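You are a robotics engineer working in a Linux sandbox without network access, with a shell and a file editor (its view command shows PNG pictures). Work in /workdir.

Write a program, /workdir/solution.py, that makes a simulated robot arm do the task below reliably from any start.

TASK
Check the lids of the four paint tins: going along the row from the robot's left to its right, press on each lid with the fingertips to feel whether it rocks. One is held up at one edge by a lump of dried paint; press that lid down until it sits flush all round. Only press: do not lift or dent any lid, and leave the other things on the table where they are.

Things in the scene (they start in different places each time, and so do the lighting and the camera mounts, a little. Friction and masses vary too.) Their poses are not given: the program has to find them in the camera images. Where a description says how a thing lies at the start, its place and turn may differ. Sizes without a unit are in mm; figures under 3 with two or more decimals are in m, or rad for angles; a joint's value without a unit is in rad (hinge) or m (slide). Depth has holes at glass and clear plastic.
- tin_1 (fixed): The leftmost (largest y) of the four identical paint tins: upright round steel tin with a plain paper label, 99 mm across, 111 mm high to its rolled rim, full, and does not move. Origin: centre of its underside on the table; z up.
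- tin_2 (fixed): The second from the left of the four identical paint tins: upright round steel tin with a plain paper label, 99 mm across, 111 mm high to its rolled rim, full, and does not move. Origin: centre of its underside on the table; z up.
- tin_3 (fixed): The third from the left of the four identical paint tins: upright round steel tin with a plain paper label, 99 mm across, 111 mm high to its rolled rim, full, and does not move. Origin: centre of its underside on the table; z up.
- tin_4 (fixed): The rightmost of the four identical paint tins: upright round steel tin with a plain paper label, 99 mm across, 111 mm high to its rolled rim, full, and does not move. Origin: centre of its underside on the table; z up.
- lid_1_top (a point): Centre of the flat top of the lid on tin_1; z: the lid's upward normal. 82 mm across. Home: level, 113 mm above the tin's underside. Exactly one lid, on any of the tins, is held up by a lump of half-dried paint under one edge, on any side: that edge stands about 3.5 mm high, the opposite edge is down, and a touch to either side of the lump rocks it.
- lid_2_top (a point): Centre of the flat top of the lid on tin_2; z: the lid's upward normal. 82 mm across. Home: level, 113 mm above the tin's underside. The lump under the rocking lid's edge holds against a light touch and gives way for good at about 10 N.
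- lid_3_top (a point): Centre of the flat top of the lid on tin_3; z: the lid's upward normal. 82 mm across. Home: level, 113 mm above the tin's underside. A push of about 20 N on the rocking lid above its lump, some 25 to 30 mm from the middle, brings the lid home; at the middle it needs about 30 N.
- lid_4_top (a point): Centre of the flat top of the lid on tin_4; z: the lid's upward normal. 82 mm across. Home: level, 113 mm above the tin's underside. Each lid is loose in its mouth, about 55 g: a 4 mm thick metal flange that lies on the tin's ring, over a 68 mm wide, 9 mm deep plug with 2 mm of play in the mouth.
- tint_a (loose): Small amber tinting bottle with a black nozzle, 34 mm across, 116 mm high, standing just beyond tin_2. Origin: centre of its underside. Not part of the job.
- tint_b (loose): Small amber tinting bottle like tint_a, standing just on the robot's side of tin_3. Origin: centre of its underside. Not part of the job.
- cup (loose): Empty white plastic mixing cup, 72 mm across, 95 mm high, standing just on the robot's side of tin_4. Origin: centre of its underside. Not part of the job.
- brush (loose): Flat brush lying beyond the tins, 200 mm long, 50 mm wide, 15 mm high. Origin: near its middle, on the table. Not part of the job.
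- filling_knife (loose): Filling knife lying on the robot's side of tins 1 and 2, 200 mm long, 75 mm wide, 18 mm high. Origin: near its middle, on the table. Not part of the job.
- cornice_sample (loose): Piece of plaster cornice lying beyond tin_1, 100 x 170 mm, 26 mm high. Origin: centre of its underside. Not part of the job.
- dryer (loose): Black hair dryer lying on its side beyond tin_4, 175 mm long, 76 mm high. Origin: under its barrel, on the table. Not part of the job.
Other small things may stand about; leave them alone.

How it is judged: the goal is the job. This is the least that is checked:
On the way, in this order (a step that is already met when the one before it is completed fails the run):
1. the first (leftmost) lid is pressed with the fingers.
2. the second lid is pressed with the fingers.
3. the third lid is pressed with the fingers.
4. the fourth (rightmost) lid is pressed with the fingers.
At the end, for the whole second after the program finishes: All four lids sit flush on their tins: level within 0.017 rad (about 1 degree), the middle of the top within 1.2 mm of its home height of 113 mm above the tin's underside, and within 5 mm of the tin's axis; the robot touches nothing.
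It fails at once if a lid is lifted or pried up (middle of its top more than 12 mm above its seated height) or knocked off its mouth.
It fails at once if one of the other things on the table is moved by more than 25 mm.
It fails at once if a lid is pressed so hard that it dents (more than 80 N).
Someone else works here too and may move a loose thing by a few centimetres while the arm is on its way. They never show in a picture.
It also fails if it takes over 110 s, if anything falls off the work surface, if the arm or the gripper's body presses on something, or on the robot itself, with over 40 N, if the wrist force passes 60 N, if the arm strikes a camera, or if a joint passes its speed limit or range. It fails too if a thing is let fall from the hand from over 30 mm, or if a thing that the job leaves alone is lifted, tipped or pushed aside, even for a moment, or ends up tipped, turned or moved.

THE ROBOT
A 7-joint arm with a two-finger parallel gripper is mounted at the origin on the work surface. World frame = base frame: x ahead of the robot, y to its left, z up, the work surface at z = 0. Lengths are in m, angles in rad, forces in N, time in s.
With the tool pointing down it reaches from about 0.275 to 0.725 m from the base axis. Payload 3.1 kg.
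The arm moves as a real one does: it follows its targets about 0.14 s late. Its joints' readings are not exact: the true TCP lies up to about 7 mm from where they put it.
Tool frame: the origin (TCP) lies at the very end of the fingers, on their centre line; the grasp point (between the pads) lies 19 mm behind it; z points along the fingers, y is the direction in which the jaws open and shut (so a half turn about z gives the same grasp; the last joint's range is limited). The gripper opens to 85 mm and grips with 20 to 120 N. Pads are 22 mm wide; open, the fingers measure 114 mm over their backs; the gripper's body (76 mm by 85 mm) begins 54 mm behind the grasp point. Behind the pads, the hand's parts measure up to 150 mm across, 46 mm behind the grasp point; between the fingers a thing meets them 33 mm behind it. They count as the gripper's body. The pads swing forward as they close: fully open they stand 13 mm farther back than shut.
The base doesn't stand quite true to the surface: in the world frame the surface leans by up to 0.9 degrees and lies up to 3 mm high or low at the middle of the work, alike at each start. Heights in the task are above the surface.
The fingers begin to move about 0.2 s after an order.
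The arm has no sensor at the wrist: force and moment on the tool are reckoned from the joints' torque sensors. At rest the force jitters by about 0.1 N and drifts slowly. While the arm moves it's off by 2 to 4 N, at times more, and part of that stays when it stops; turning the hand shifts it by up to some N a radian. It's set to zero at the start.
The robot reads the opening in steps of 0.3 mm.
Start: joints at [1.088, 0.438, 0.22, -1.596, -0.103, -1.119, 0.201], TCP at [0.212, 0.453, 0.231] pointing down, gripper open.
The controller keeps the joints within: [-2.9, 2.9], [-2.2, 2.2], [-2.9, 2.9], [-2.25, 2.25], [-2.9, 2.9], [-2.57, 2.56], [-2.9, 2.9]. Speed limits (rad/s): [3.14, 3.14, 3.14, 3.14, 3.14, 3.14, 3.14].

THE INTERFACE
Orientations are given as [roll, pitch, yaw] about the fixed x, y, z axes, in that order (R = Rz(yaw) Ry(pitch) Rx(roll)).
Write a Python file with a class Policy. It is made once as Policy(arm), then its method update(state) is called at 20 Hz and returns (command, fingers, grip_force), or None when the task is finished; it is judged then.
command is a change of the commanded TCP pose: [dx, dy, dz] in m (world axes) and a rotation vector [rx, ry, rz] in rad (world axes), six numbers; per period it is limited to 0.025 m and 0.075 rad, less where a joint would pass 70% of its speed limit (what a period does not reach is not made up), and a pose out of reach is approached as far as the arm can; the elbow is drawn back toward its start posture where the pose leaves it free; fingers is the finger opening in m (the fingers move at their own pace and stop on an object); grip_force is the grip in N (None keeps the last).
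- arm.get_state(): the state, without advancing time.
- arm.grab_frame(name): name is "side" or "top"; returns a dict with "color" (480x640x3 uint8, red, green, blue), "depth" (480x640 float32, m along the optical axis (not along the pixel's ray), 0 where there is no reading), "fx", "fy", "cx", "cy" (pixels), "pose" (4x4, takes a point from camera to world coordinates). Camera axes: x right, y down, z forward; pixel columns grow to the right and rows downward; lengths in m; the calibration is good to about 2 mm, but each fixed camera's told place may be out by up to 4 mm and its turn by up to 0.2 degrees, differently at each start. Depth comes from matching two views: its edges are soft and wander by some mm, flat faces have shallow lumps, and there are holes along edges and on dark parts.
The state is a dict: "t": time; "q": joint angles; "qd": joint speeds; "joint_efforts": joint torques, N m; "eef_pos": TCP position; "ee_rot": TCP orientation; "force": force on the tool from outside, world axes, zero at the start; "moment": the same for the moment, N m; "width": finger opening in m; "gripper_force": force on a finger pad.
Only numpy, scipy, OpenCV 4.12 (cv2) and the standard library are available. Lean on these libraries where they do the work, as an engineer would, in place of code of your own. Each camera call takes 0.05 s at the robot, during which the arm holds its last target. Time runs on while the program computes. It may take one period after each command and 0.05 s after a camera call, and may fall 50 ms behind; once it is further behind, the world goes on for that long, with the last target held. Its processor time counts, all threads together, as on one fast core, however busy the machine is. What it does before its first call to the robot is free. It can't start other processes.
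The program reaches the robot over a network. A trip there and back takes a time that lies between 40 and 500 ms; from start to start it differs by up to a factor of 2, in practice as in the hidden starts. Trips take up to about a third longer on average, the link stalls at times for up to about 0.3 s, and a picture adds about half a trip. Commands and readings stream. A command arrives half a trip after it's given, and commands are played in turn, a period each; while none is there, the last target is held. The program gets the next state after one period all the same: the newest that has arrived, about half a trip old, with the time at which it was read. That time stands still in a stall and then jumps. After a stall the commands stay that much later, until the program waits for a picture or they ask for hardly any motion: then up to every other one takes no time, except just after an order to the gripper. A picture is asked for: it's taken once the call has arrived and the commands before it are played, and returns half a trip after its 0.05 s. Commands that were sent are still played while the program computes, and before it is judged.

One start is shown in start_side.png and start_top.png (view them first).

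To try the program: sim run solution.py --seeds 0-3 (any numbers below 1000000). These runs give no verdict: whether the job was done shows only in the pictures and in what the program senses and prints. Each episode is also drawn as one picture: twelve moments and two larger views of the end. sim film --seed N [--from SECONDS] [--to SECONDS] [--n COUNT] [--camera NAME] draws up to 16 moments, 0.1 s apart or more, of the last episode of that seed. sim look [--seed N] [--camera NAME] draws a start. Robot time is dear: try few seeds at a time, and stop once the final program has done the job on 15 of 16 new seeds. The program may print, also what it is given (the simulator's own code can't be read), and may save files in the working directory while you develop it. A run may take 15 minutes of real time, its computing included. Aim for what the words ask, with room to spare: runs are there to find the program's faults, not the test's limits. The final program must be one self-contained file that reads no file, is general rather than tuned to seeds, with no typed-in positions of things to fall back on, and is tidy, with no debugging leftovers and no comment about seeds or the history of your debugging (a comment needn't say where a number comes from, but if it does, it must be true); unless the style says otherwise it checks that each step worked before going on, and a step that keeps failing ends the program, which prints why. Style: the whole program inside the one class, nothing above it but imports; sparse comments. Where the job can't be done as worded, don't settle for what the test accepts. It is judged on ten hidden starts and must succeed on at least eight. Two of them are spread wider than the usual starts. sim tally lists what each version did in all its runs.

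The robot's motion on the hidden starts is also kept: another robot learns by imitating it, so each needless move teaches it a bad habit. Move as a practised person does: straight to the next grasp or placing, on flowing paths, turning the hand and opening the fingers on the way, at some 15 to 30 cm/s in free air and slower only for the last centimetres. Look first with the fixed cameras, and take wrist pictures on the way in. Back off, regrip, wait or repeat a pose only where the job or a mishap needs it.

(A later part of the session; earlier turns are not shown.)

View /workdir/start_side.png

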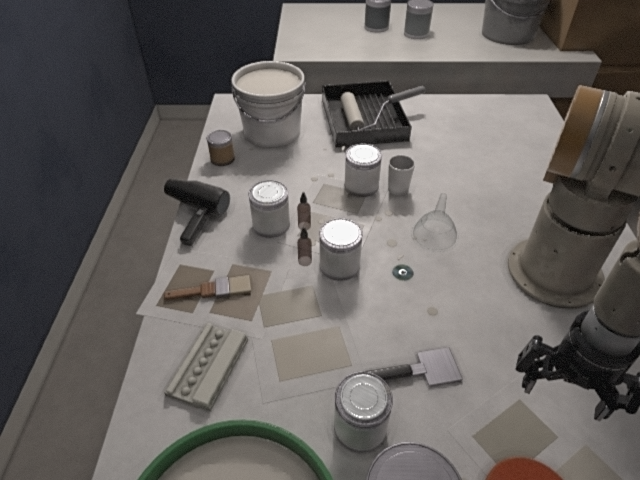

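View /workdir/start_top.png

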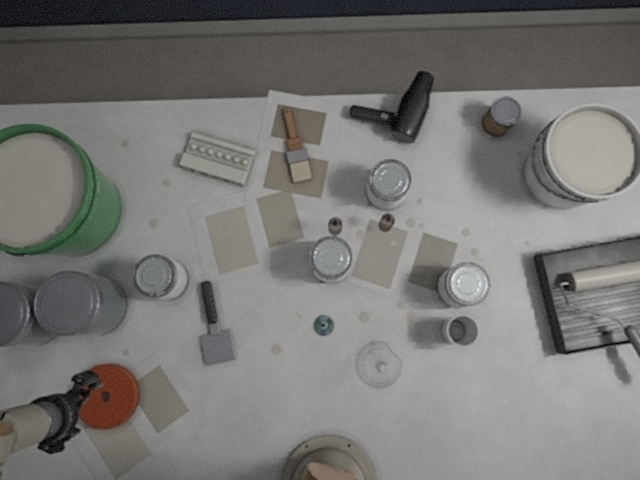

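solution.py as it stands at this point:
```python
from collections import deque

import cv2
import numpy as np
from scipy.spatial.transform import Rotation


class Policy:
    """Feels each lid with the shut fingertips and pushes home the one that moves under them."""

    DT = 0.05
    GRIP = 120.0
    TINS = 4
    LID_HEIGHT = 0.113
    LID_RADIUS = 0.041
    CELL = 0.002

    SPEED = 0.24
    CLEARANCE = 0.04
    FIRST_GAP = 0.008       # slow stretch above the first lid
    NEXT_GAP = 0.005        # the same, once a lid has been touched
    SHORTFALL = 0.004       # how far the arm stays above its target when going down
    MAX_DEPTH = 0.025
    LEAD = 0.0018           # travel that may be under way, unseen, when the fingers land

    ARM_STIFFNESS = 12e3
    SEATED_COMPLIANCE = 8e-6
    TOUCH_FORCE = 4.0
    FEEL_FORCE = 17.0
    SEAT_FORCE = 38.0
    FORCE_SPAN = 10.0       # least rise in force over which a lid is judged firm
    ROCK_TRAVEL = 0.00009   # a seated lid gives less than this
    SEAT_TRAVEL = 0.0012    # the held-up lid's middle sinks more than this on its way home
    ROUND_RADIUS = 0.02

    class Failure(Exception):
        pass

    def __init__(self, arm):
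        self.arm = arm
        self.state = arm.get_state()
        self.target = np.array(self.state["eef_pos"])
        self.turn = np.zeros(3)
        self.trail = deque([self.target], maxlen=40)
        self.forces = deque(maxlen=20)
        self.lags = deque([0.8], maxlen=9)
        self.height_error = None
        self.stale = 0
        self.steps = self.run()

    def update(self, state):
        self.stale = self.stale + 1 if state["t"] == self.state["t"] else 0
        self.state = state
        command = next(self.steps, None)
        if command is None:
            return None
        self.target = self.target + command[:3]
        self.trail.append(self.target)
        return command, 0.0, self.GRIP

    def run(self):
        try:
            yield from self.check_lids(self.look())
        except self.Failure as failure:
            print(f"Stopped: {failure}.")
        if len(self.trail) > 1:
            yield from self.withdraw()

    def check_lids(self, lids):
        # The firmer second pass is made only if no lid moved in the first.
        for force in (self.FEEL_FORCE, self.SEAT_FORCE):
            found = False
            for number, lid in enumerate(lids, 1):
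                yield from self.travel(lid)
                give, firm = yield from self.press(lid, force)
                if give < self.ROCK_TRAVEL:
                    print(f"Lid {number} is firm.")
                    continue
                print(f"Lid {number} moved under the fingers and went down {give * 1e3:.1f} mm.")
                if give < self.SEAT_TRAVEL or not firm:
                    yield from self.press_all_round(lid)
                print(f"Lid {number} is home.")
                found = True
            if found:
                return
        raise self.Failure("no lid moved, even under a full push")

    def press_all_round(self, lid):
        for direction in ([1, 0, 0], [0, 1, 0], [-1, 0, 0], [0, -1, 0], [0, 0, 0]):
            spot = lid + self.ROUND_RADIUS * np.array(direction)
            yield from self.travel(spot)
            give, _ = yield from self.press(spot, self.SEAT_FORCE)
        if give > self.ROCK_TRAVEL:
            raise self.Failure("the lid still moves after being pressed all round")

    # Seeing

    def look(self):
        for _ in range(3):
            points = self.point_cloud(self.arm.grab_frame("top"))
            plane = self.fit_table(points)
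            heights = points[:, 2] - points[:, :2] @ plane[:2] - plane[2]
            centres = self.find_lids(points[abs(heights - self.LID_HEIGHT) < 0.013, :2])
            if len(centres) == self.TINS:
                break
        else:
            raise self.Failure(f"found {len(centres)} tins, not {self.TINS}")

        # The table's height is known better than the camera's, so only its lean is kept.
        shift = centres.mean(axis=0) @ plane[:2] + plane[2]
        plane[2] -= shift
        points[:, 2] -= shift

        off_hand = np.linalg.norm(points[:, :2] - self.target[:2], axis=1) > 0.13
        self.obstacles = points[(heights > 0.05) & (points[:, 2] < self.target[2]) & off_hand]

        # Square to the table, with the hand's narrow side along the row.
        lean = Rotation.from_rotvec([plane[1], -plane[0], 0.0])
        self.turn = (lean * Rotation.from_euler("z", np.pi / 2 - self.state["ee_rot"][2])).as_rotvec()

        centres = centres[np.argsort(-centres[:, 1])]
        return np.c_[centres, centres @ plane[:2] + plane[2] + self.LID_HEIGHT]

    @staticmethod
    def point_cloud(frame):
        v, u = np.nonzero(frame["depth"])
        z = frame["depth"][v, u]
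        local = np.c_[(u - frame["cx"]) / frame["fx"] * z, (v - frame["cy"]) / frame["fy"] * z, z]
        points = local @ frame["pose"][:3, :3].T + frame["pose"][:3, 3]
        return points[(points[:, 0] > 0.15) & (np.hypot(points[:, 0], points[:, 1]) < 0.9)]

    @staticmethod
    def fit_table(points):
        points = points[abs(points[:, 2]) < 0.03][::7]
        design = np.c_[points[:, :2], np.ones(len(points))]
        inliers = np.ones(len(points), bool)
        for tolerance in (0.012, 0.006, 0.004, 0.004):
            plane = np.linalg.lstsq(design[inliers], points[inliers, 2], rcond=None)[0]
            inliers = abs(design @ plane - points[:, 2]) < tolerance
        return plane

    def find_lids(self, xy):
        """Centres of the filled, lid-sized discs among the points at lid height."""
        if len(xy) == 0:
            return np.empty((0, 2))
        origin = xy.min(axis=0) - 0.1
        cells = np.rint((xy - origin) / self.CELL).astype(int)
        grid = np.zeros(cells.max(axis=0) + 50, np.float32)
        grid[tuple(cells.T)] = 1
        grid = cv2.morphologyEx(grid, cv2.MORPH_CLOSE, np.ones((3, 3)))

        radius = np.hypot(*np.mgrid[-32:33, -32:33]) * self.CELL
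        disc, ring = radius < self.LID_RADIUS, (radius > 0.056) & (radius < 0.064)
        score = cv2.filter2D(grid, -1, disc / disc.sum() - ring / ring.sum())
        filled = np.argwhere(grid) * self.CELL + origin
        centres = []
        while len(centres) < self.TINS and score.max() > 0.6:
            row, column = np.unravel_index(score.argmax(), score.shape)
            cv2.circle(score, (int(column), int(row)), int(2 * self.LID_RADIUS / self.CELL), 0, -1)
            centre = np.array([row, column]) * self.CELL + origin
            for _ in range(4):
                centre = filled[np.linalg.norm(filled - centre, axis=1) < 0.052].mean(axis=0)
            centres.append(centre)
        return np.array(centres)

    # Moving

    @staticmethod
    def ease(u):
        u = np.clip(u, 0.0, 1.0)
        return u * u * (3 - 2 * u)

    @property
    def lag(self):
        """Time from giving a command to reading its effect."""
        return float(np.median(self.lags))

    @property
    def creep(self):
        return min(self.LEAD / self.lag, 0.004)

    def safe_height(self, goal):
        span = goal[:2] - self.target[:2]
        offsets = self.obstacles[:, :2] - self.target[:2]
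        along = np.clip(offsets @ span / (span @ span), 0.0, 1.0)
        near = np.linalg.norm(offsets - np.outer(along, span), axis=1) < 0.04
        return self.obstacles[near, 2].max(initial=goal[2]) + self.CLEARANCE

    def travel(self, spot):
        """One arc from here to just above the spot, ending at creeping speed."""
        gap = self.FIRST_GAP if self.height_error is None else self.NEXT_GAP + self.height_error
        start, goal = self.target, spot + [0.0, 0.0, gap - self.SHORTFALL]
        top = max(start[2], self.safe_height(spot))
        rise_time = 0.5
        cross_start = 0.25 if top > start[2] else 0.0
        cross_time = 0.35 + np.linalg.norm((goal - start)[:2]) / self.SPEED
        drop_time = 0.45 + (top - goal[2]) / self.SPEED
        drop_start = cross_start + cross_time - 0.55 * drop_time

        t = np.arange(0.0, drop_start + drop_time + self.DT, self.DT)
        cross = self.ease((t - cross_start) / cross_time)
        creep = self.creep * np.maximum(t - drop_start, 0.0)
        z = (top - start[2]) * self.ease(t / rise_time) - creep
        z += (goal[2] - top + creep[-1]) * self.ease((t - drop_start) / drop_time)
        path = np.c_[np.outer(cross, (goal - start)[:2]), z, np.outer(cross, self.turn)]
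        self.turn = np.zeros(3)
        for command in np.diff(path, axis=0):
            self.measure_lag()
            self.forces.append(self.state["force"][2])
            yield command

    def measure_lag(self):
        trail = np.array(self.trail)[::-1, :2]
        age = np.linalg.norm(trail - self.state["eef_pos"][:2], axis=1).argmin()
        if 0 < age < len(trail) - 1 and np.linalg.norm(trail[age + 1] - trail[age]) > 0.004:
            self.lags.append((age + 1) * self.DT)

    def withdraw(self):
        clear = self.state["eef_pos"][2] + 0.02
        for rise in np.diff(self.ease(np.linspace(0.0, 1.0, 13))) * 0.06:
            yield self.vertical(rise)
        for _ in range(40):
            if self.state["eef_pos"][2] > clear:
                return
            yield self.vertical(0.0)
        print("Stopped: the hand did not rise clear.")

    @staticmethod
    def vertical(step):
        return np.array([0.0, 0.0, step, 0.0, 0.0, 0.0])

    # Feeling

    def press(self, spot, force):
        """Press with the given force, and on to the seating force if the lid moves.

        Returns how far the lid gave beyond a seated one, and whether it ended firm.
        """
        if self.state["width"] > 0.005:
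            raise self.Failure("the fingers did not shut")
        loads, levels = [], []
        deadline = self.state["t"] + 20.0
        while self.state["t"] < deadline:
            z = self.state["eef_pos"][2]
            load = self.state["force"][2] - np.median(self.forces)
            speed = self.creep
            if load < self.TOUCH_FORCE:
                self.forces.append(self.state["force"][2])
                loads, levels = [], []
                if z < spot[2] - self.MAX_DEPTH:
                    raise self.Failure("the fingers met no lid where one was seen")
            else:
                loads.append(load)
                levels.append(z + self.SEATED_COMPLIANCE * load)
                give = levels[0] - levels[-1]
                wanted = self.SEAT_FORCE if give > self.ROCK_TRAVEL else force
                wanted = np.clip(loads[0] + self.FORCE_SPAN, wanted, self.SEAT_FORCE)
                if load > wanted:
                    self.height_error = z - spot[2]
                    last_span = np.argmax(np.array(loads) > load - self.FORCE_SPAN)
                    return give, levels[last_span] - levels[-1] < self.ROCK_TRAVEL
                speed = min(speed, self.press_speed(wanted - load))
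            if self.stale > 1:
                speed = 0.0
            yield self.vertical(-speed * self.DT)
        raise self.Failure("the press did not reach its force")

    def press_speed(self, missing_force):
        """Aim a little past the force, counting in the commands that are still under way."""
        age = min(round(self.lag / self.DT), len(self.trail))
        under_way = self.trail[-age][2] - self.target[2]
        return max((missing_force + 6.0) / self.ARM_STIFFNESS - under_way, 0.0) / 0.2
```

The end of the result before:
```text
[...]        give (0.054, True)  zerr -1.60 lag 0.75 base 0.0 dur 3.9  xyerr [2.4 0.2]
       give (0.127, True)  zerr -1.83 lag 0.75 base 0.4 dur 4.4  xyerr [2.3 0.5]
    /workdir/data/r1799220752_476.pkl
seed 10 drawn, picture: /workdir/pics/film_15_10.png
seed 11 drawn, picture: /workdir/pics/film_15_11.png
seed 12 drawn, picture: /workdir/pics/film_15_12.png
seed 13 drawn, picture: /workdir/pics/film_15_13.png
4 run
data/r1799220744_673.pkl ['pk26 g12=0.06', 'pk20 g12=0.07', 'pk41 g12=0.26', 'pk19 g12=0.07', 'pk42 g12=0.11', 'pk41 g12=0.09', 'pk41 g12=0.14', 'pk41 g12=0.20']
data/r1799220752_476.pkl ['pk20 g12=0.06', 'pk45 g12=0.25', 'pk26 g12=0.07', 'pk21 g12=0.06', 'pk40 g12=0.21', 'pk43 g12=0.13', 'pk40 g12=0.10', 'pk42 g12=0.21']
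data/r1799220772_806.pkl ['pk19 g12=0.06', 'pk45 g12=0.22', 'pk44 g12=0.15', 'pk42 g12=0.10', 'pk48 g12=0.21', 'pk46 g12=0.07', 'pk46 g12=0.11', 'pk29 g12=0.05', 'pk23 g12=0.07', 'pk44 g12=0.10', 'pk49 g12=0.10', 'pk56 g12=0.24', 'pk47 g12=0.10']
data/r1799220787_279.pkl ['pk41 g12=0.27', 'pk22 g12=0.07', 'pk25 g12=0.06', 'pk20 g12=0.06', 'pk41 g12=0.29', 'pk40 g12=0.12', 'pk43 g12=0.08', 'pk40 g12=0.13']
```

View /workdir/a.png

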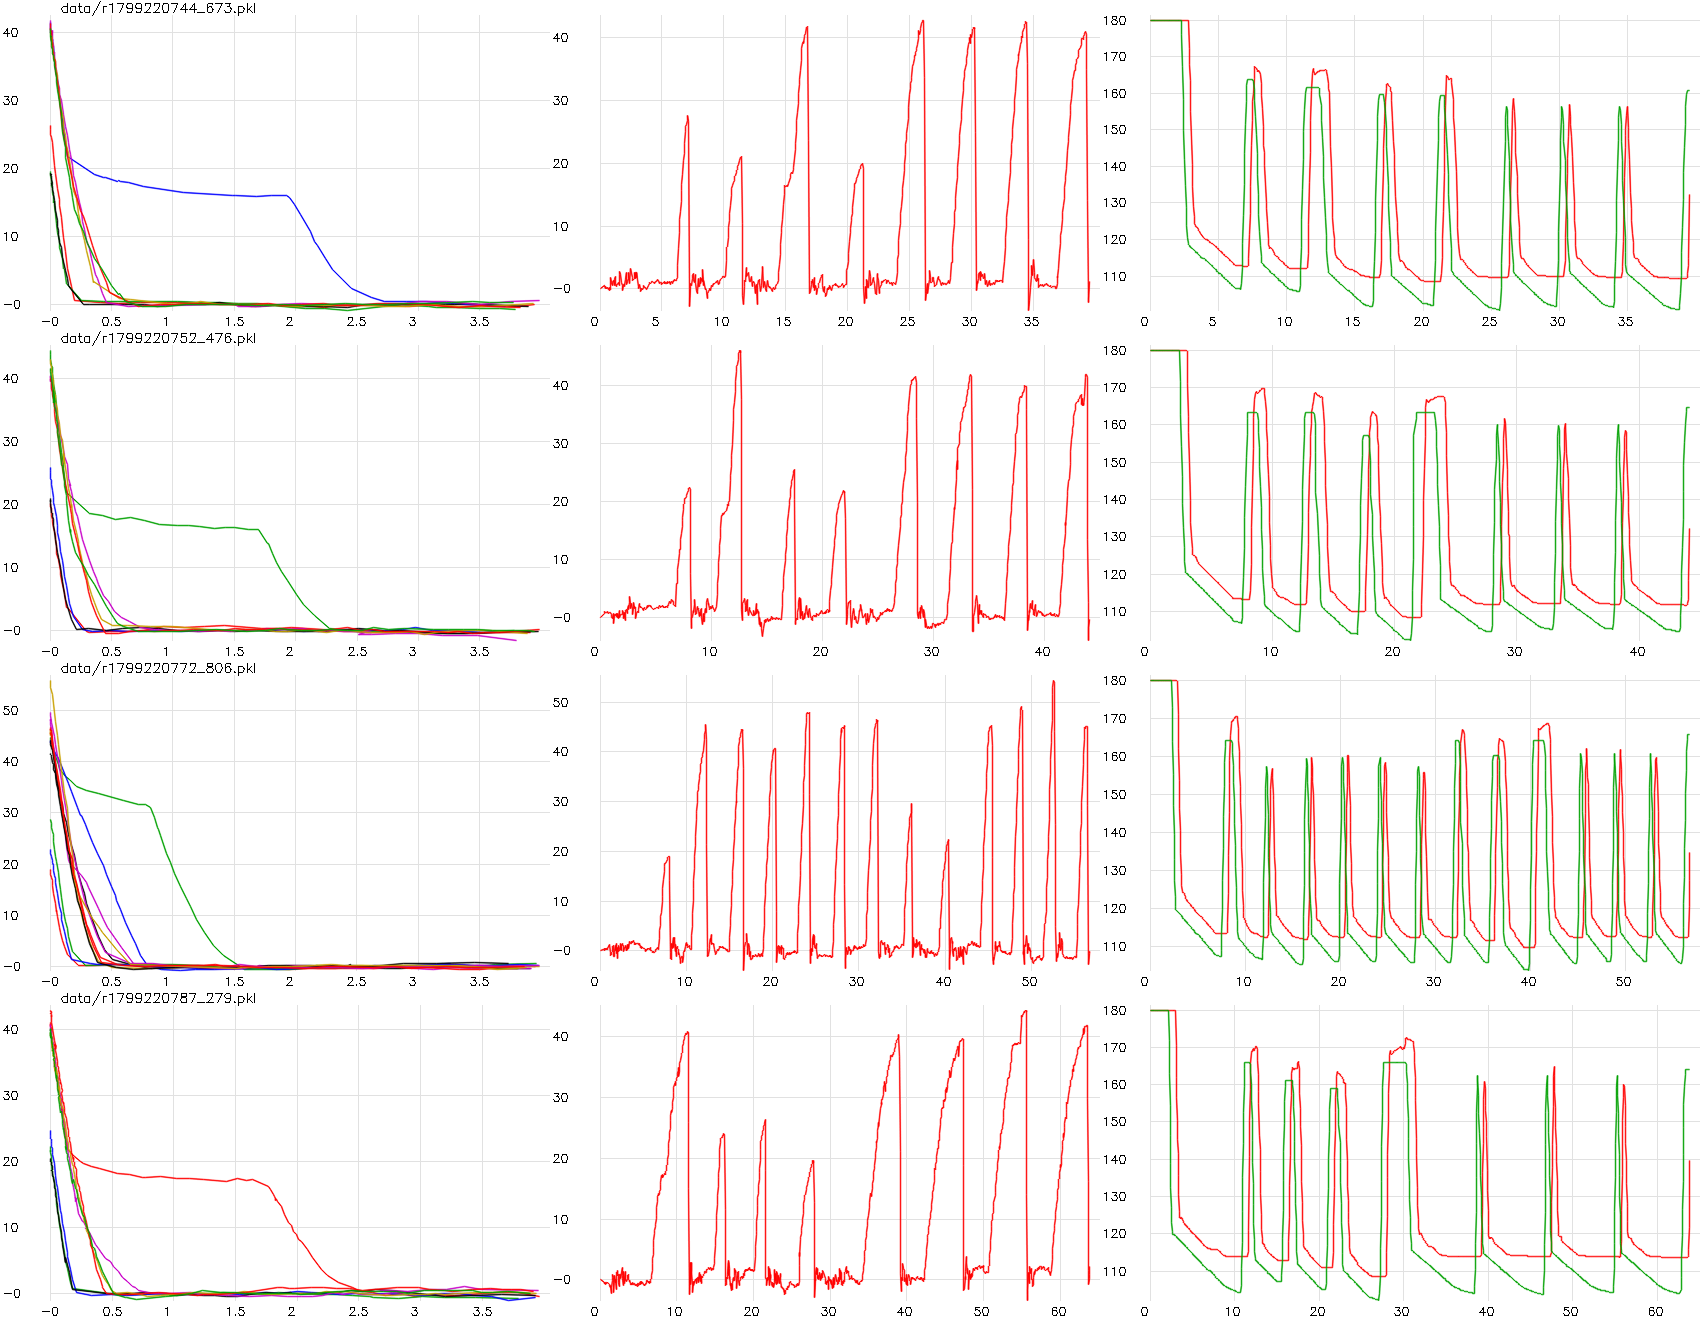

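```bash
cd /workdir; cat > k.py <<'E'
import pickle,glob,numpy as np
np.set_printoptions(suppress=True,linewidth=200)
out=[]
for fn in sorted(glob.glob('data/r*.pkl')):
    L,info=pickle.load(open(fn,'rb'));g=lambda k:np.array([l[k] for l in L])
    t,p,c,F,tag,b,lag=g('t'),g('eef_pos'),g('cmd'),g('force'),g('tag'),g('base'),g('lag')
    for n,spot,gv in info:
        m=np.where(tag=='pr%d'%n)[0];base=b[m[-1]];f=F[m,2]-base;i0=m[np.where(f<4)[0][-1]+1]
        j=np.arange(i0,min(m[-1]+16,len(t)));pk=(F[j,2]-base).max()
        if np.atleast_1d(gv)[0]<.0002:
            v=(c[i0-12,2]-c[i0-2,2])/.5; k=np.arange(i0,i0+7)
            out.append((np.hypot(*spot[:2]),np.polyfit(t[k],F[k,2],1)[0]/v/1e3,lag[i0],pk))
        if pk>52:
            for i in range(i0-12,m[-1]+16):print(i-i0,t[i].round(3),(p[i,2]*1e3).round(2),(c[i,2]*1e3).round(2),(F[i,2]-base).round(1),lag[i])
o=np.array(sorted(out));print(np.c_[o,o[:,1]*o[:,0]**2].round(2))
E
python3 k.py
```

```text
-12 50.867 114.74 109.02 0.5 0.55
-11 50.917 114.58 108.86 0.2 0.55
-10 50.975 114.41 108.7 -0.1 0.55
-9 51.025 114.26 108.53 0.0 0.55
-8 51.058 114.15 108.37 -0.2 0.55
-7 51.108 114.0 108.2 -0.1 0.55
-6 51.125 113.95 108.04 -0.4 0.55
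-5 51.125 113.95 107.88 -0.4 0.55
-4 51.125 113.95 107.88 -0.4 0.55
-3 51.125 113.95 107.88 -0.4 0.55
-2 51.358 113.1 107.71 0.4 0.55
-1 51.425 112.98 107.55 3.3 0.55
0 51.475 112.91 107.39 5.5 0.55
1 51.533 112.87 107.22 6.7 0.55
2 51.575 112.85 107.06 7.2 0.55
3 51.625 112.83 106.9 7.9 0.55
4 51.675 112.78 106.73 9.4 0.55
5 51.725 112.73 106.57 11.7 0.55
6 51.775 112.67 106.4 14.3 0.55
7 51.825 112.65 106.24 16.3 0.55
8 51.875 112.63 106.15 19.9 0.55
9 51.925 112.62 106.08 21.8 0.55
10 51.975 112.61 106.04 24.5 0.55
11 52.025 112.59 106.04 27.8 0.55
12 52.075 112.57 106.04 30.9 0.55
13 52.117 112.56 106.04 33.8 0.55
14 52.167 112.54 106.04 36.9 0.55
15 52.225 112.52 107.67 40.0 0.55
16 52.275 112.5 112.09 43.3 0.55
17 52.308 112.49 118.6 45.1 0.55
18 52.358 112.48 126.52 47.8 0.55
19 52.433 112.45 135.13 53.0 0.55
20 52.467 112.44 143.74 54.4 0.55
21 52.517 112.44 151.65 55.8 0.55
22 52.575 112.44 157.93 55.9 0.55
23 52.625 112.44 160.74 55.3 0.55
24 52.65 112.44 159.46 55.2 0.55
25 52.7 112.49 155.5 45.5 0.55
26 52.733 112.59 150.74 26.8 0.55
27 52.783 112.87 145.43 6.3 0.55
28 52.867 117.8 139.83 -0.8 0.55
29 52.925 125.88 134.2 -0.2 0.55
[[ 0.4  10.64  0.55 55.87  1.69]
 [ 0.42 14.51  0.55 46.53  2.52]
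 [ 0.43 17.03  0.55 49.48  3.11]
 [ 0.43 15.06  0.6  46.27  2.79]
 [ 0.43 14.38  0.6  45.63  2.72]
 [ 0.44 13.46  0.6  41.56  2.6 ]
 [ 0.44 13.67  0.55 44.16  2.71]
 [ 0.46 13.2   0.55 25.8   2.84]
 [ 0.48 13.48  0.75 39.93  3.13]
 [ 0.49 13.56  0.7  27.2   3.28]
 [ 0.5  11.52  0.55 28.77  2.87]
 [ 0.5  11.06  0.75 41.55  2.81]
 [ 0.51  9.9   0.75 24.63  2.55]
 [ 0.51 13.36  0.75 42.95  3.46]
 [ 0.52 12.33  0.8  22.26  3.29]
 [ 0.53 11.1   0.75 40.42  3.12]
 [ 0.54 10.06  0.5  26.37  2.9 ]
 [ 0.54  9.45  0.5  24.24  2.74]
 [ 0.56  8.6   0.5  41.33  2.66]
 [ 0.56  9.3   0.55 23.09  2.94]
 [ 0.57 10.01  0.6  25.79  3.23]
 [ 0.57  8.55  0.5  40.61  2.78]
 [ 0.57  9.17  0.55 24.57  3.02]
 [ 0.57  8.97  0.55 23.92  2.96]
 [ 0.58  8.71  0.55 22.89  2.92]
 [ 0.59  7.89  0.55 40.58  2.72]
 [ 0.6   9.06  0.5  23.13  3.24]
 [ 0.6   8.14  0.5  41.81  2.94]
 [ 0.61  7.82  0.65 23.53  2.93]
 [ 0.63  9.64  0.6  18.87  3.8 ]
 [ 0.63  8.5   0.6  20.93  3.42]
 [ 0.64  7.07  0.9  42.96  2.87]
 [ 0.64  9.12  0.75 24.39  3.72]
 [ 0.64  7.26  0.9  40.16  3.02]
 [ 0.65  6.89  0.5  19.57  2.89]
 [ 0.65  7.08  0.55 19.32  2.98]
 [ 0.65  5.06  0.55 20.15  2.15]
 [ 0.67  5.63  0.9  39.56  2.53]
 [ 0.68  6.48  0.55 25.    2.95]
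 [ 0.69  6.91  0.55 24.09  3.32]
 [ 0.7   6.97  0.75 20.48  3.39]
 [ 0.71  6.95  0.5  22.95  3.49]]
```

```bash
cd /workdir; cat > ed2.py <<'E'
s=open('solution.py').read()
def R(a,b):
    global s
    assert s.count(a)==1,a
    s=s.replace(a,b)
R("    LEAD = 0.0018           # travel that may be under way, unseen, when the fingers land\n","")
R("    ARM_STIFFNESS = 12e3\n","    SHOULDER_STIFFNESS = 3200.0\n")
R("    FEEL_FORCE = 17.0\n","    LANDING_FORCE = 20.0    # what may build up before a touch is read and answered\n    FEEL_FORCE = 17.0\n")
R("""    @property
    def creep(self):
        return min(self.LEAD / self.lag, 0.004)
""","""    def stiffness(self, spot):
        return self.SHOULDER_STIFFNESS / (spot[:2] @ spot[:2])

    def creep(self, spot):
        return min(self.LANDING_FORCE / self.stiffness(spot) / self.lag, 0.005)
""")
R("creep = self.creep * np","creep = self.creep(spot) * np")
R("speed = self.creep\n","speed = self.creep(spot)\n")
R("self.press_speed(wanted - load)","self.press_speed(spot, wanted - load)")
R("def press_speed(self, missing_force)","def press_speed(self, spot, missing_force)")
R("self.ARM_STIFFNESS","self.stiffness(spot)")
R("along = np.clip(offsets @ span / (span @ span), 0.0, 1.0)","along = np.clip(offsets @ span / max(span @ span, 1e-9), 0.0, 1.0)")
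open('solution.py','w').write(s)
E
python3 ed2.py; cat > tr.py <<'E'
import pickle,glob,numpy as np
for fn in sorted(glob.glob('data/r*.pkl'))[-4:]:
    L,info=pickle.load(open(fn,'rb'));g=lambda k:np.array([l[k] for l in L]);t,p,tag,R=g('t'),g('eef_pos'),g('tag'),g('ee_rot')
    sp=np.array([i[1] for i in info]);d=np.linalg.norm(p[:,None,:2]-sp[None,:,:2],axis=2).min(1);zl=sp[np.linalg.norm(p[:,None,:2]-sp[None,:,:2],axis=2).argmin(1),2]
    v=np.linalg.norm(p[4:]-p[:-4],axis=1)/np.maximum(t[4:]-t[:-4],.05)
    k=np.where(tag=='pr1')[0][-20]
    print('min height over lid when >8/25/45 mm off',[round(((p[:,2]-zl)[d>x]).min()*1e3) for x in(.008,.025,.045)],'vmax',v.max().round(2),R[k].round(4))
E
python3 tr.py; sim run solution.py --seeds 100-107
```

```text
min height over lid when >8/25/45 mm off [32, 47, 49] vmax 0.3 [ 3.14   -0.0066  1.5704]
min height over lid when >8/25/45 mm off [39, 48, 51] vmax 0.3 [ 3.1333 -0.0094  1.5705]
min height over lid when >8/25/45 mm off [39, 48, 52] vmax 0.3 [ 3.1377 -0.0105  1.5707]
min height over lid when >8/25/45 mm off [41, 50, 50] vmax 0.32 [ 3.1309 -0.0107  1.5696]
seed 100: ran (23.07 s)
  peaks (forces smoothed over 0.04 s; joint_speed as a share of its limit): {'wrist_N': 44.37, 'joint_speed': 0.3}
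  printed:
    Lid 1 moved under the fingers and went down 1.9 mm.
    Lid 1 is home.
    Lid 2 is firm.
    Lid 3 is firm.
    Lid 4 is firm.
seed 101: ran (24.8 s)
  peaks (forces smoothed over 0.04 s; joint_speed as a share of its limit): {'wrist_N': 41.56, 'joint_speed': 0.27}
  printed:
    Lid 1 is firm.
    Lid 2 is firm.
    Lid 3 is firm.
    Lid 4 moved under the fingers and went down 2.0 mm.
    Lid 4 is home.
seed 102: ran (25.82 s)
  peaks (forces smoothed over 0.04 s; joint_speed as a share of its limit): {'wrist_N': 43.86, 'joint_speed': 0.3}
  printed:
    Lid 1 is firm.
    Lid 2 moved under the fingers and went down 1.7 mm.
    Lid 2 is home.
    Lid 3 is firm.
    Lid 4 is firm.
seed 103: ran (23.33 s)
  peaks (forces smoothed over 0.04 s; joint_speed as a share of its limit): {'wrist_N': 43.16, 'joint_speed': 0.25}
  printed:
    Lid 1 is firm.
    Lid 2 is firm.
    Lid 3 moved under the fingers and went down 1.6 mm.
    Lid 3 is home.
    Lid 4 is firm.
seed 104: ran (24.37 s)
  peaks (forces smoothed over 0.04 s; joint_speed as a share of its limit): {'wrist_N': 42.72, 'joint_speed': 0.29}
  printed:
    Lid 1 is firm.
    Lid 2 is firm.
    Lid 3 is firm.
    Lid 4 moved under the fingers and went down 1.8 mm.
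    Lid 4 is home.
seed 105: ran (23.7 s)
  peaks (forces smoothed over 0.04 s; joint_speed as a share of its limit): {'wrist_N': 43.93, 'joint_speed': 0.26}
  printed:
    Lid 1 moved under the fingers and went down 2.2 mm.
    Lid 1 is home.
    Lid 2 is firm.
    Lid 3 is firm.
    Lid 4 is firm.
seed 106: ran (26.19 s)
  peaks (forces smoothed over 0.04 s; joint_speed as a share of its limit): {'wrist_N': 42.9, 'joint_speed': 0.28}
  printed:
    Lid 1 is firm.
    Lid 2 is firm.
    Lid 3 moved under the fingers and went down 1.6 mm.
    Lid 3 is home.
    Lid 4 is firm.
seed 107: ran (23.07 s)
  peaks (forces smoothed over 0.04 s; joint_speed as a share of its limit): {'wrist_N': 46.06, 'joint_speed': 0.26}
  printed:
    Lid 1 is firm.
    Lid 2 moved under the fingers and went down 1.6 mm.
    Lid 2 is home.
    Lid 3 is firm.
    Lid 4 is firm.
seed 100 drawn, picture: /workdir/pics/film_23_100.png
seed 101 drawn, picture: /workdir/pics/film_23_101.png
seed 102 drawn, picture: /workdir/pics/film_23_102.png
seed 103 drawn, picture: /workdir/pics/film_23_103.png
seed 104 drawn, picture: /workdir/pics/film_23_104.png
seed 105 drawn, picture: /workdir/pics/film_23_105.png
seed 106 drawn, picture: /workdir/pics/film_23_106.png
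seed 107 drawn, picture: /workdir/pics/film_23_107.png
8 run
```

View /workdir/pics/film_23_106.png

```bash
cd /workdir; cat solution.py
```

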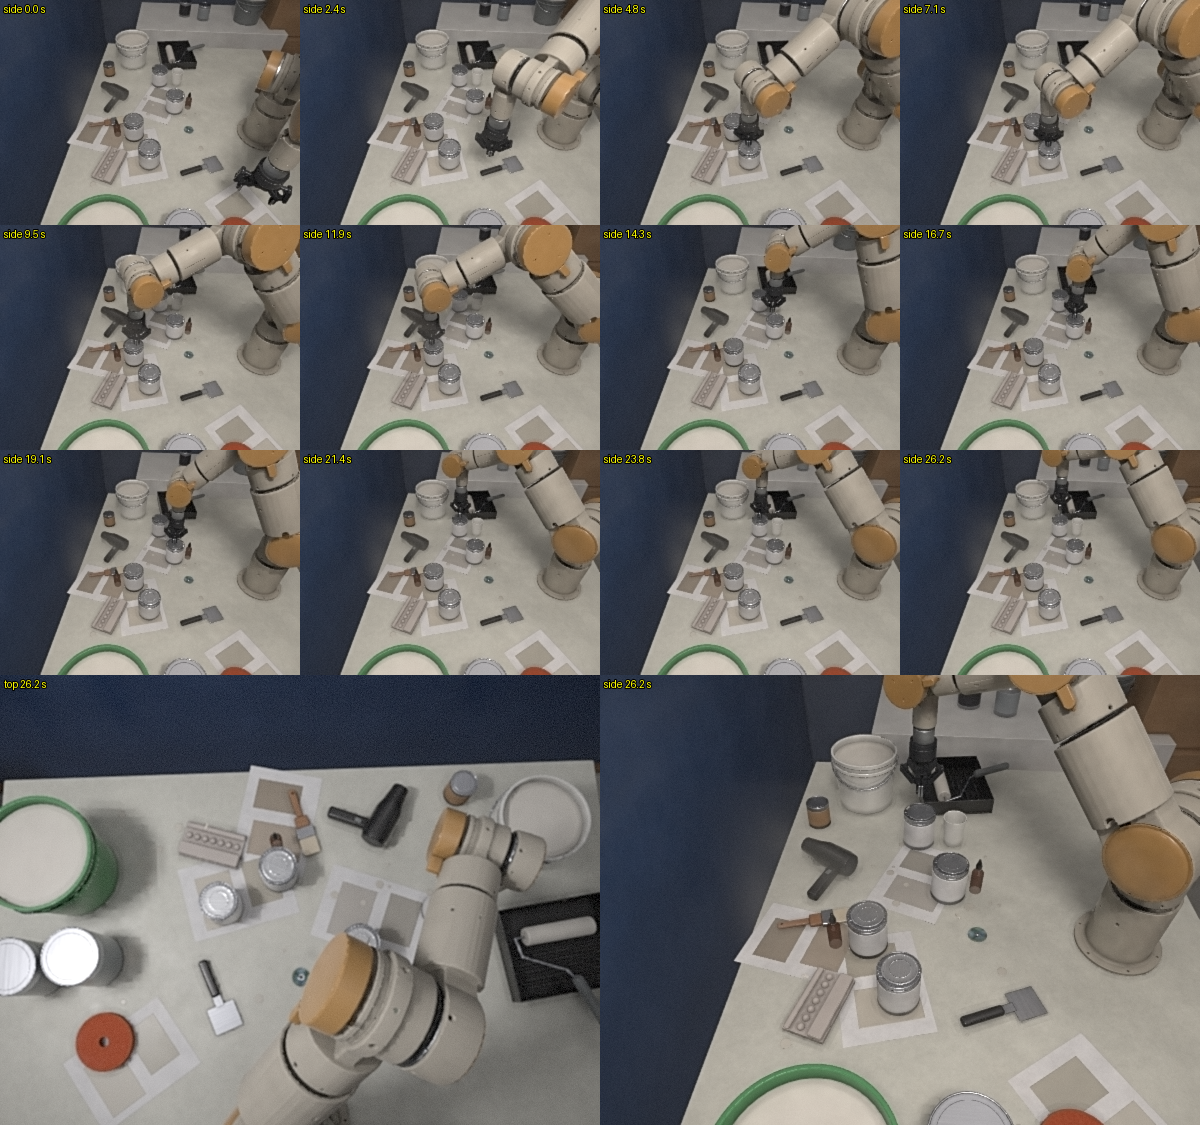

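```text
from collections import deque

import cv2
import numpy as np
from scipy.spatial.transform import Rotation


class Policy:
    """Feels each lid with the shut fingertips and pushes home the one that moves under them."""

    DT = 0.05
    GRIP = 120.0
    TINS = 4
    LID_HEIGHT = 0.113
    LID_RADIUS = 0.041
    CELL = 0.002

    SPEED = 0.24
    CLEARANCE = 0.04
    FIRST_GAP = 0.008       # slow stretch above the first lid
    NEXT_GAP = 0.005        # the same, once a lid has been touched
    SHORTFALL = 0.004       # how far the arm stays above its target when going down
    MAX_DEPTH = 0.025

    SHOULDER_STIFFNESS = 3200.0
    SEATED_COMPLIANCE = 8e-6
    TOUCH_FORCE = 4.0
    LANDING_FORCE = 20.0    # what may build up before a touch is read and answered
    FEEL_FORCE = 17.0
    SEAT_FORCE = 38.0
    FORCE_SPAN = 10.0       # least rise in force over which a lid is judged firm
    ROCK_TRAVEL = 0.00009   # a seated lid gives less than this
    SEAT_TRAVEL = 0.0012    # the held-up lid's middle sinks more than this on its way home
    ROUND_RADIUS = 0.02

    class Failure(Exception):
        pass

    def __init__(self, arm):
        self.arm = arm
        self.state = arm.get_state()
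        self.target = np.array(self.state["eef_pos"])
        self.turn = np.zeros(3)
        self.trail = deque([self.target], maxlen=40)
        self.forces = deque(maxlen=20)
        self.lags = deque([0.8], maxlen=9)
        self.height_error = None
        self.stale = 0
        self.steps = self.run()

    def update(self, state):
        self.stale = self.stale + 1 if state["t"] == self.state["t"] else 0
        self.state = state
        command = next(self.steps, None)
        if command is None:
            return None
        self.target = self.target + command[:3]
        self.trail.append(self.target)
        return command, 0.0, self.GRIP

    def run(self):
        try:
            yield from self.check_lids(self.look())
        except self.Failure as failure:
            print(f"Stopped: {failure}.")
        if len(self.trail) > 1:
            yield from self.withdraw()

    def check_lids(self, lids):
        # The firmer second pass is made only if no lid moved in the first.
        for force in (self.FEEL_FORCE, self.SEAT_FORCE):
            found = False
            for number, lid in enumerate(lids, 1):
                yield from self.travel(lid)
                give, firm = yield from self.press(lid, force)
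                if give < self.ROCK_TRAVEL:
                    print(f"Lid {number} is firm.")
                    continue
                print(f"Lid {number} moved under the fingers and went down {give * 1e3:.1f} mm.")
                if give < self.SEAT_TRAVEL or not firm:
                    yield from self.press_all_round(lid)
                print(f"Lid {number} is home.")
                found = True
            if found:
                return
        raise self.Failure("no lid moved, even under a full push")

    def press_all_round(self, lid):
        for direction in ([1, 0, 0], [0, 1, 0], [-1, 0, 0], [0, -1, 0], [0, 0, 0]):
            spot = lid + self.ROUND_RADIUS * np.array(direction)
            yield from self.travel(spot)
            give, _ = yield from self.press(spot, self.SEAT_FORCE)
        if give > self.ROCK_TRAVEL:
            raise self.Failure("the lid still moves after being pressed all round")

    # Seeing

    def look(self):
        for _ in range(3):
            points = self.point_cloud(self.arm.grab_frame("top"))
            plane = self.fit_table(points)
            heights = points[:, 2] - points[:, :2] @ plane[:2] - plane[2]
            centres = self.find_lids(points[abs(heights - self.LID_HEIGHT) < 0.013, :2])
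            if len(centres) == self.TINS:
                break
        else:
            raise self.Failure(f"found {len(centres)} tins, not {self.TINS}")

        # The table's height is known better than the camera's, so only its lean is kept.
        shift = centres.mean(axis=0) @ plane[:2] + plane[2]
        plane[2] -= shift
        points[:, 2] -= shift

        off_hand = np.linalg.norm(points[:, :2] - self.target[:2], axis=1) > 0.13
        self.obstacles = points[(heights > 0.05) & (points[:, 2] < self.target[2]) & off_hand]

        # Square to the table, with the hand's narrow side along the row.
        lean = Rotation.from_rotvec([plane[1], -plane[0], 0.0])
        self.turn = (lean * Rotation.from_euler("z", np.pi / 2 - self.state["ee_rot"][2])).as_rotvec()

        centres = centres[np.argsort(-centres[:, 1])]
        return np.c_[centres, centres @ plane[:2] + plane[2] + self.LID_HEIGHT]

    @staticmethod
    def point_cloud(frame):
        v, u = np.nonzero(frame["depth"])
        z = frame["depth"][v, u]
        local = np.c_[(u - frame["cx"]) / frame["fx"] * z, (v - frame["cy"]) / frame["fy"] * z, z]
        points = local @ frame["pose"][:3, :3].T + frame["pose"][:3, 3]
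        return points[(points[:, 0] > 0.15) & (np.hypot(points[:, 0], points[:, 1]) < 0.9)]

    @staticmethod
    def fit_table(points):
        points = points[abs(points[:, 2]) < 0.03][::7]
        design = np.c_[points[:, :2], np.ones(len(points))]
        inliers = np.ones(len(points), bool)
        for tolerance in (0.012, 0.006, 0.004, 0.004):
            plane = np.linalg.lstsq(design[inliers], points[inliers, 2], rcond=None)[0]
            inliers = abs(design @ plane - points[:, 2]) < tolerance
        return plane

    def find_lids(self, xy):
        """Centres of the filled, lid-sized discs among the points at lid height."""
        if len(xy) == 0:
            return np.empty((0, 2))
        origin = xy.min(axis=0) - 0.1
        cells = np.rint((xy - origin) / self.CELL).astype(int)
        grid = np.zeros(cells.max(axis=0) + 50, np.float32)
        grid[tuple(cells.T)] = 1
        grid = cv2.morphologyEx(grid, cv2.MORPH_CLOSE, np.ones((3, 3)))

        radius = np.hypot(*np.mgrid[-32:33, -32:33]) * self.CELL
        disc, ring = radius < self.LID_RADIUS, (radius > 0.056) & (radius < 0.064)
        score = cv2.filter2D(grid, -1, disc / disc.sum() - ring / ring.sum())
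        filled = np.argwhere(grid) * self.CELL + origin
        centres = []
        while len(centres) < self.TINS and score.max() > 0.6:
            row, column = np.unravel_index(score.argmax(), score.shape)
            cv2.circle(score, (int(column), int(row)), int(2 * self.LID_RADIUS / self.CELL), 0, -1)
            centre = np.array([row, column]) * self.CELL + origin
            for _ in range(4):
                centre = filled[np.linalg.norm(filled - centre, axis=1) < 0.052].mean(axis=0)
            centres.append(centre)
        return np.array(centres)

    # Moving

    @staticmethod
    def ease(u):
        u = np.clip(u, 0.0, 1.0)
        return u * u * (3 - 2 * u)

    @property
    def lag(self):
        """Time from giving a command to reading its effect."""
        return float(np.median(self.lags))

    def stiffness(self, spot):
        return self.SHOULDER_STIFFNESS / (spot[:2] @ spot[:2])

    def creep(self, spot):
        return min(self.LANDING_FORCE / self.stiffness(spot) / self.lag, 0.005)

    def safe_height(self, goal):
        span = goal[:2] - self.target[:2]
        offsets = self.obstacles[:, :2] - self.target[:2]
        along = np.clip(offsets @ span / max(span @ span, 1e-9), 0.0, 1.0)
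        near = np.linalg.norm(offsets - np.outer(along, span), axis=1) < 0.04
        return self.obstacles[near, 2].max(initial=goal[2]) + self.CLEARANCE

    def travel(self, spot):
        """One arc from here to just above the spot, ending at creeping speed."""
        gap = self.FIRST_GAP if self.height_error is None else self.NEXT_GAP + self.height_error
        start, goal = self.target, spot + [0.0, 0.0, gap - self.SHORTFALL]
        top = max(start[2], self.safe_height(spot))
        rise_time = 0.5
        cross_start = 0.25 if top > start[2] else 0.0
        cross_time = 0.35 + np.linalg.norm((goal - start)[:2]) / self.SPEED
        drop_time = 0.45 + (top - goal[2]) / self.SPEED
        drop_start = cross_start + cross_time - 0.55 * drop_time

        t = np.arange(0.0, drop_start + drop_time + self.DT, self.DT)
        cross = self.ease((t - cross_start) / cross_time)
        creep = self.creep(spot) * np.maximum(t - drop_start, 0.0)
        z = (top - start[2]) * self.ease(t / rise_time) - creep
        z += (goal[2] - top + creep[-1]) * self.ease((t - drop_start) / drop_time)
        path = np.c_[np.outer(cross, (goal - start)[:2]), z, np.outer(cross, self.turn)]
        self.turn = np.zeros(3)
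        for command in np.diff(path, axis=0):
            self.measure_lag()
            self.forces.append(self.state["force"][2])
            yield command

    def measure_lag(self):
        trail = np.array(self.trail)[::-1, :2]
        age = np.linalg.norm(trail - self.state["eef_pos"][:2], axis=1).argmin()
        if 0 < age < len(trail) - 1 and np.linalg.norm(trail[age + 1] - trail[age]) > 0.004:
            self.lags.append((age + 1) * self.DT)

    def withdraw(self):
        clear = self.state["eef_pos"][2] + 0.02
        for rise in np.diff(self.ease(np.linspace(0.0, 1.0, 13))) * 0.06:
            yield self.vertical(rise)
        for _ in range(40):
            if self.state["eef_pos"][2] > clear:
                return
            yield self.vertical(0.0)
        print("Stopped: the hand did not rise clear.")

    @staticmethod
    def vertical(step):
        return np.array([0.0, 0.0, step, 0.0, 0.0, 0.0])

    # Feeling

    def press(self, spot, force):
        """Press with the given force, and on to the seating force if the lid moves.

        Returns how far the lid gave beyond a seated one, and whether it ended firm.
        """
        if self.state["width"] > 0.005:
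            raise self.Failure("the fingers did not shut")
        loads, levels = [], []
        deadline = self.state["t"] + 20.0
        while self.state["t"] < deadline:
            z = self.state["eef_pos"][2]
            load = self.state["force"][2] - np.median(self.forces)
            speed = self.creep(spot)
            if load < self.TOUCH_FORCE:
                self.forces.append(self.state["force"][2])
                loads, levels = [], []
                if z < spot[2] - self.MAX_DEPTH:
                    raise self.Failure("the fingers met no lid where one was seen")
            else:
                loads.append(load)
                levels.append(z + self.SEATED_COMPLIANCE * load)
                give = levels[0] - levels[-1]
                wanted = self.SEAT_FORCE if give > self.ROCK_TRAVEL else force
                wanted = np.clip(loads[0] + self.FORCE_SPAN, wanted, self.SEAT_FORCE)
                if load > wanted:
                    self.height_error = z - spot[2]
                    last_span = np.argmax(np.array(loads) > load - self.FORCE_SPAN)
                    return give, levels[last_span] - levels[-1] < self.ROCK_TRAVEL
                speed = min(speed, self.press_speed(spot, wanted - load))
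            if self.stale > 1:
                speed = 0.0
            yield self.vertical(-speed * self.DT)
        raise self.Failure("the press did not reach its force")

    def press_speed(self, spot, missing_force):
        """Aim a little past the force, counting in the commands that are still under way."""
        age = min(round(self.lag / self.DT), len(self.trail))
        under_way = self.trail[-age][2] - self.target[2]
        return max((missing_force + 6.0) / self.stiffness(spot) - under_way, 0.0) / 0.2
```

```bash
cd /workdir; sim run solution.py --seeds 108-115 | grep -v drawn; sim tally
```

```text
seed 108: ran (23.3 s)
  peaks (forces smoothed over 0.04 s; joint_speed as a share of its limit): {'wrist_N': 44.47, 'joint_speed': 0.27}
  printed:
    Lid 1 moved under the fingers and went down 1.8 mm.
    Lid 1 is home.
    Lid 2 is firm.
    Lid 3 is firm.
    Lid 4 is firm.
seed 109: ran (26.12 s)
  peaks (forces smoothed over 0.04 s; joint_speed as a share of its limit): {'wrist_N': 47.02, 'joint_speed': 0.3}
  printed:
    Lid 1 moved under the fingers and went down 1.6 mm.
    Lid 1 is home.
    Lid 2 is firm.
    Lid 3 is firm.
    Lid 4 is firm.
seed 110: ran (22.99 s)
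  peaks (forces smoothed over 0.04 s; joint_speed as a share of its limit): {'wrist_N': 41.14, 'joint_speed': 0.27}
  printed:
    Lid 1 moved under the fingers and went down 1.7 mm.
    Lid 1 is home.
    Lid 2 is firm.
    Lid 3 is firm.
    Lid 4 is firm.
seed 111: ran (27.09 s)
  peaks (forces smoothed over 0.04 s; joint_speed as a share of its limit): {'wrist_N': 44.85, 'joint_speed': 0.27}
  printed:
    Lid 1 is firm.
    Lid 2 is firm.
    Lid 3 moved under the fingers and went down 1.5 mm.
    Lid 3 is home.
    Lid 4 is firm.
seed 112: ran (28.46 s)
  peaks (forces smoothed over 0.04 s; joint_speed as a share of its limit): {'wrist_N': 42.62, 'joint_speed': 0.29}
  printed:
    Lid 1 is firm.
    Lid 2 moved under the fingers and went down 1.7 mm.
    Lid 2 is home.
    Lid 3 is firm.
    Lid 4 is firm.
seed 113: ran (27.0 s)
  peaks (forces smoothed over 0.04 s; joint_speed as a share of its limit): {'wrist_N': 44.82, 'joint_speed': 0.31}
  printed:
    Lid 1 is firm.
    Lid 2 is firm.
    Lid 3 is firm.
    Lid 4 moved under the fingers and went down 1.7 mm.
    Lid 4 is home.
seed 114: ran (22.68 s)
  peaks (forces smoothed over 0.04 s; joint_speed as a share of its limit): {'wrist_N': 45.07, 'joint_speed': 0.27}
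  printed:
    Lid 1 moved under the fingers and went down 1.8 mm.
    Lid 1 is home.
    Lid 2 is firm.
    Lid 3 is firm.
    Lid 4 is firm.
seed 115: ran (23.61 s)
  peaks (forces smoothed over 0.04 s; joint_speed as a share of its limit): {'wrist_N': 40.11, 'joint_speed': 0.27}
  printed:
    Lid 1 is firm.
    Lid 2 is firm.
    Lid 3 is firm.
    Lid 4 moved under the fingers and went down 1.9 mm.
    Lid 4 is home.
8 run
version 1, grab.py: 6 runs, on seeds 0-5; peak wrist force 0 N, highest fall 0 mm, largest shift of a thing to be left alone 0 mm
version 2, ex.py: 1 runs, on seeds 4; peak wrist force 48 N, highest fall 0 mm, largest shift of a thing to be left alone 0 mm
version 3, dev.py: 4 runs, on seeds 0-3; peak wrist force 43 N, highest fall 0 mm, largest shift of a thing to be left alone 0 mm
version 4, dev.py: 4 runs, on seeds 10-13; peak wrist force 56 N, highest fall 0 mm, largest shift of a thing to be left alone 0 mm
version 5, solution.py as it stands: 16 runs, on seeds 100-115; peak wrist force 47 N, highest fall 0 mm, largest shift of a thing to be left alone 0 mm
```

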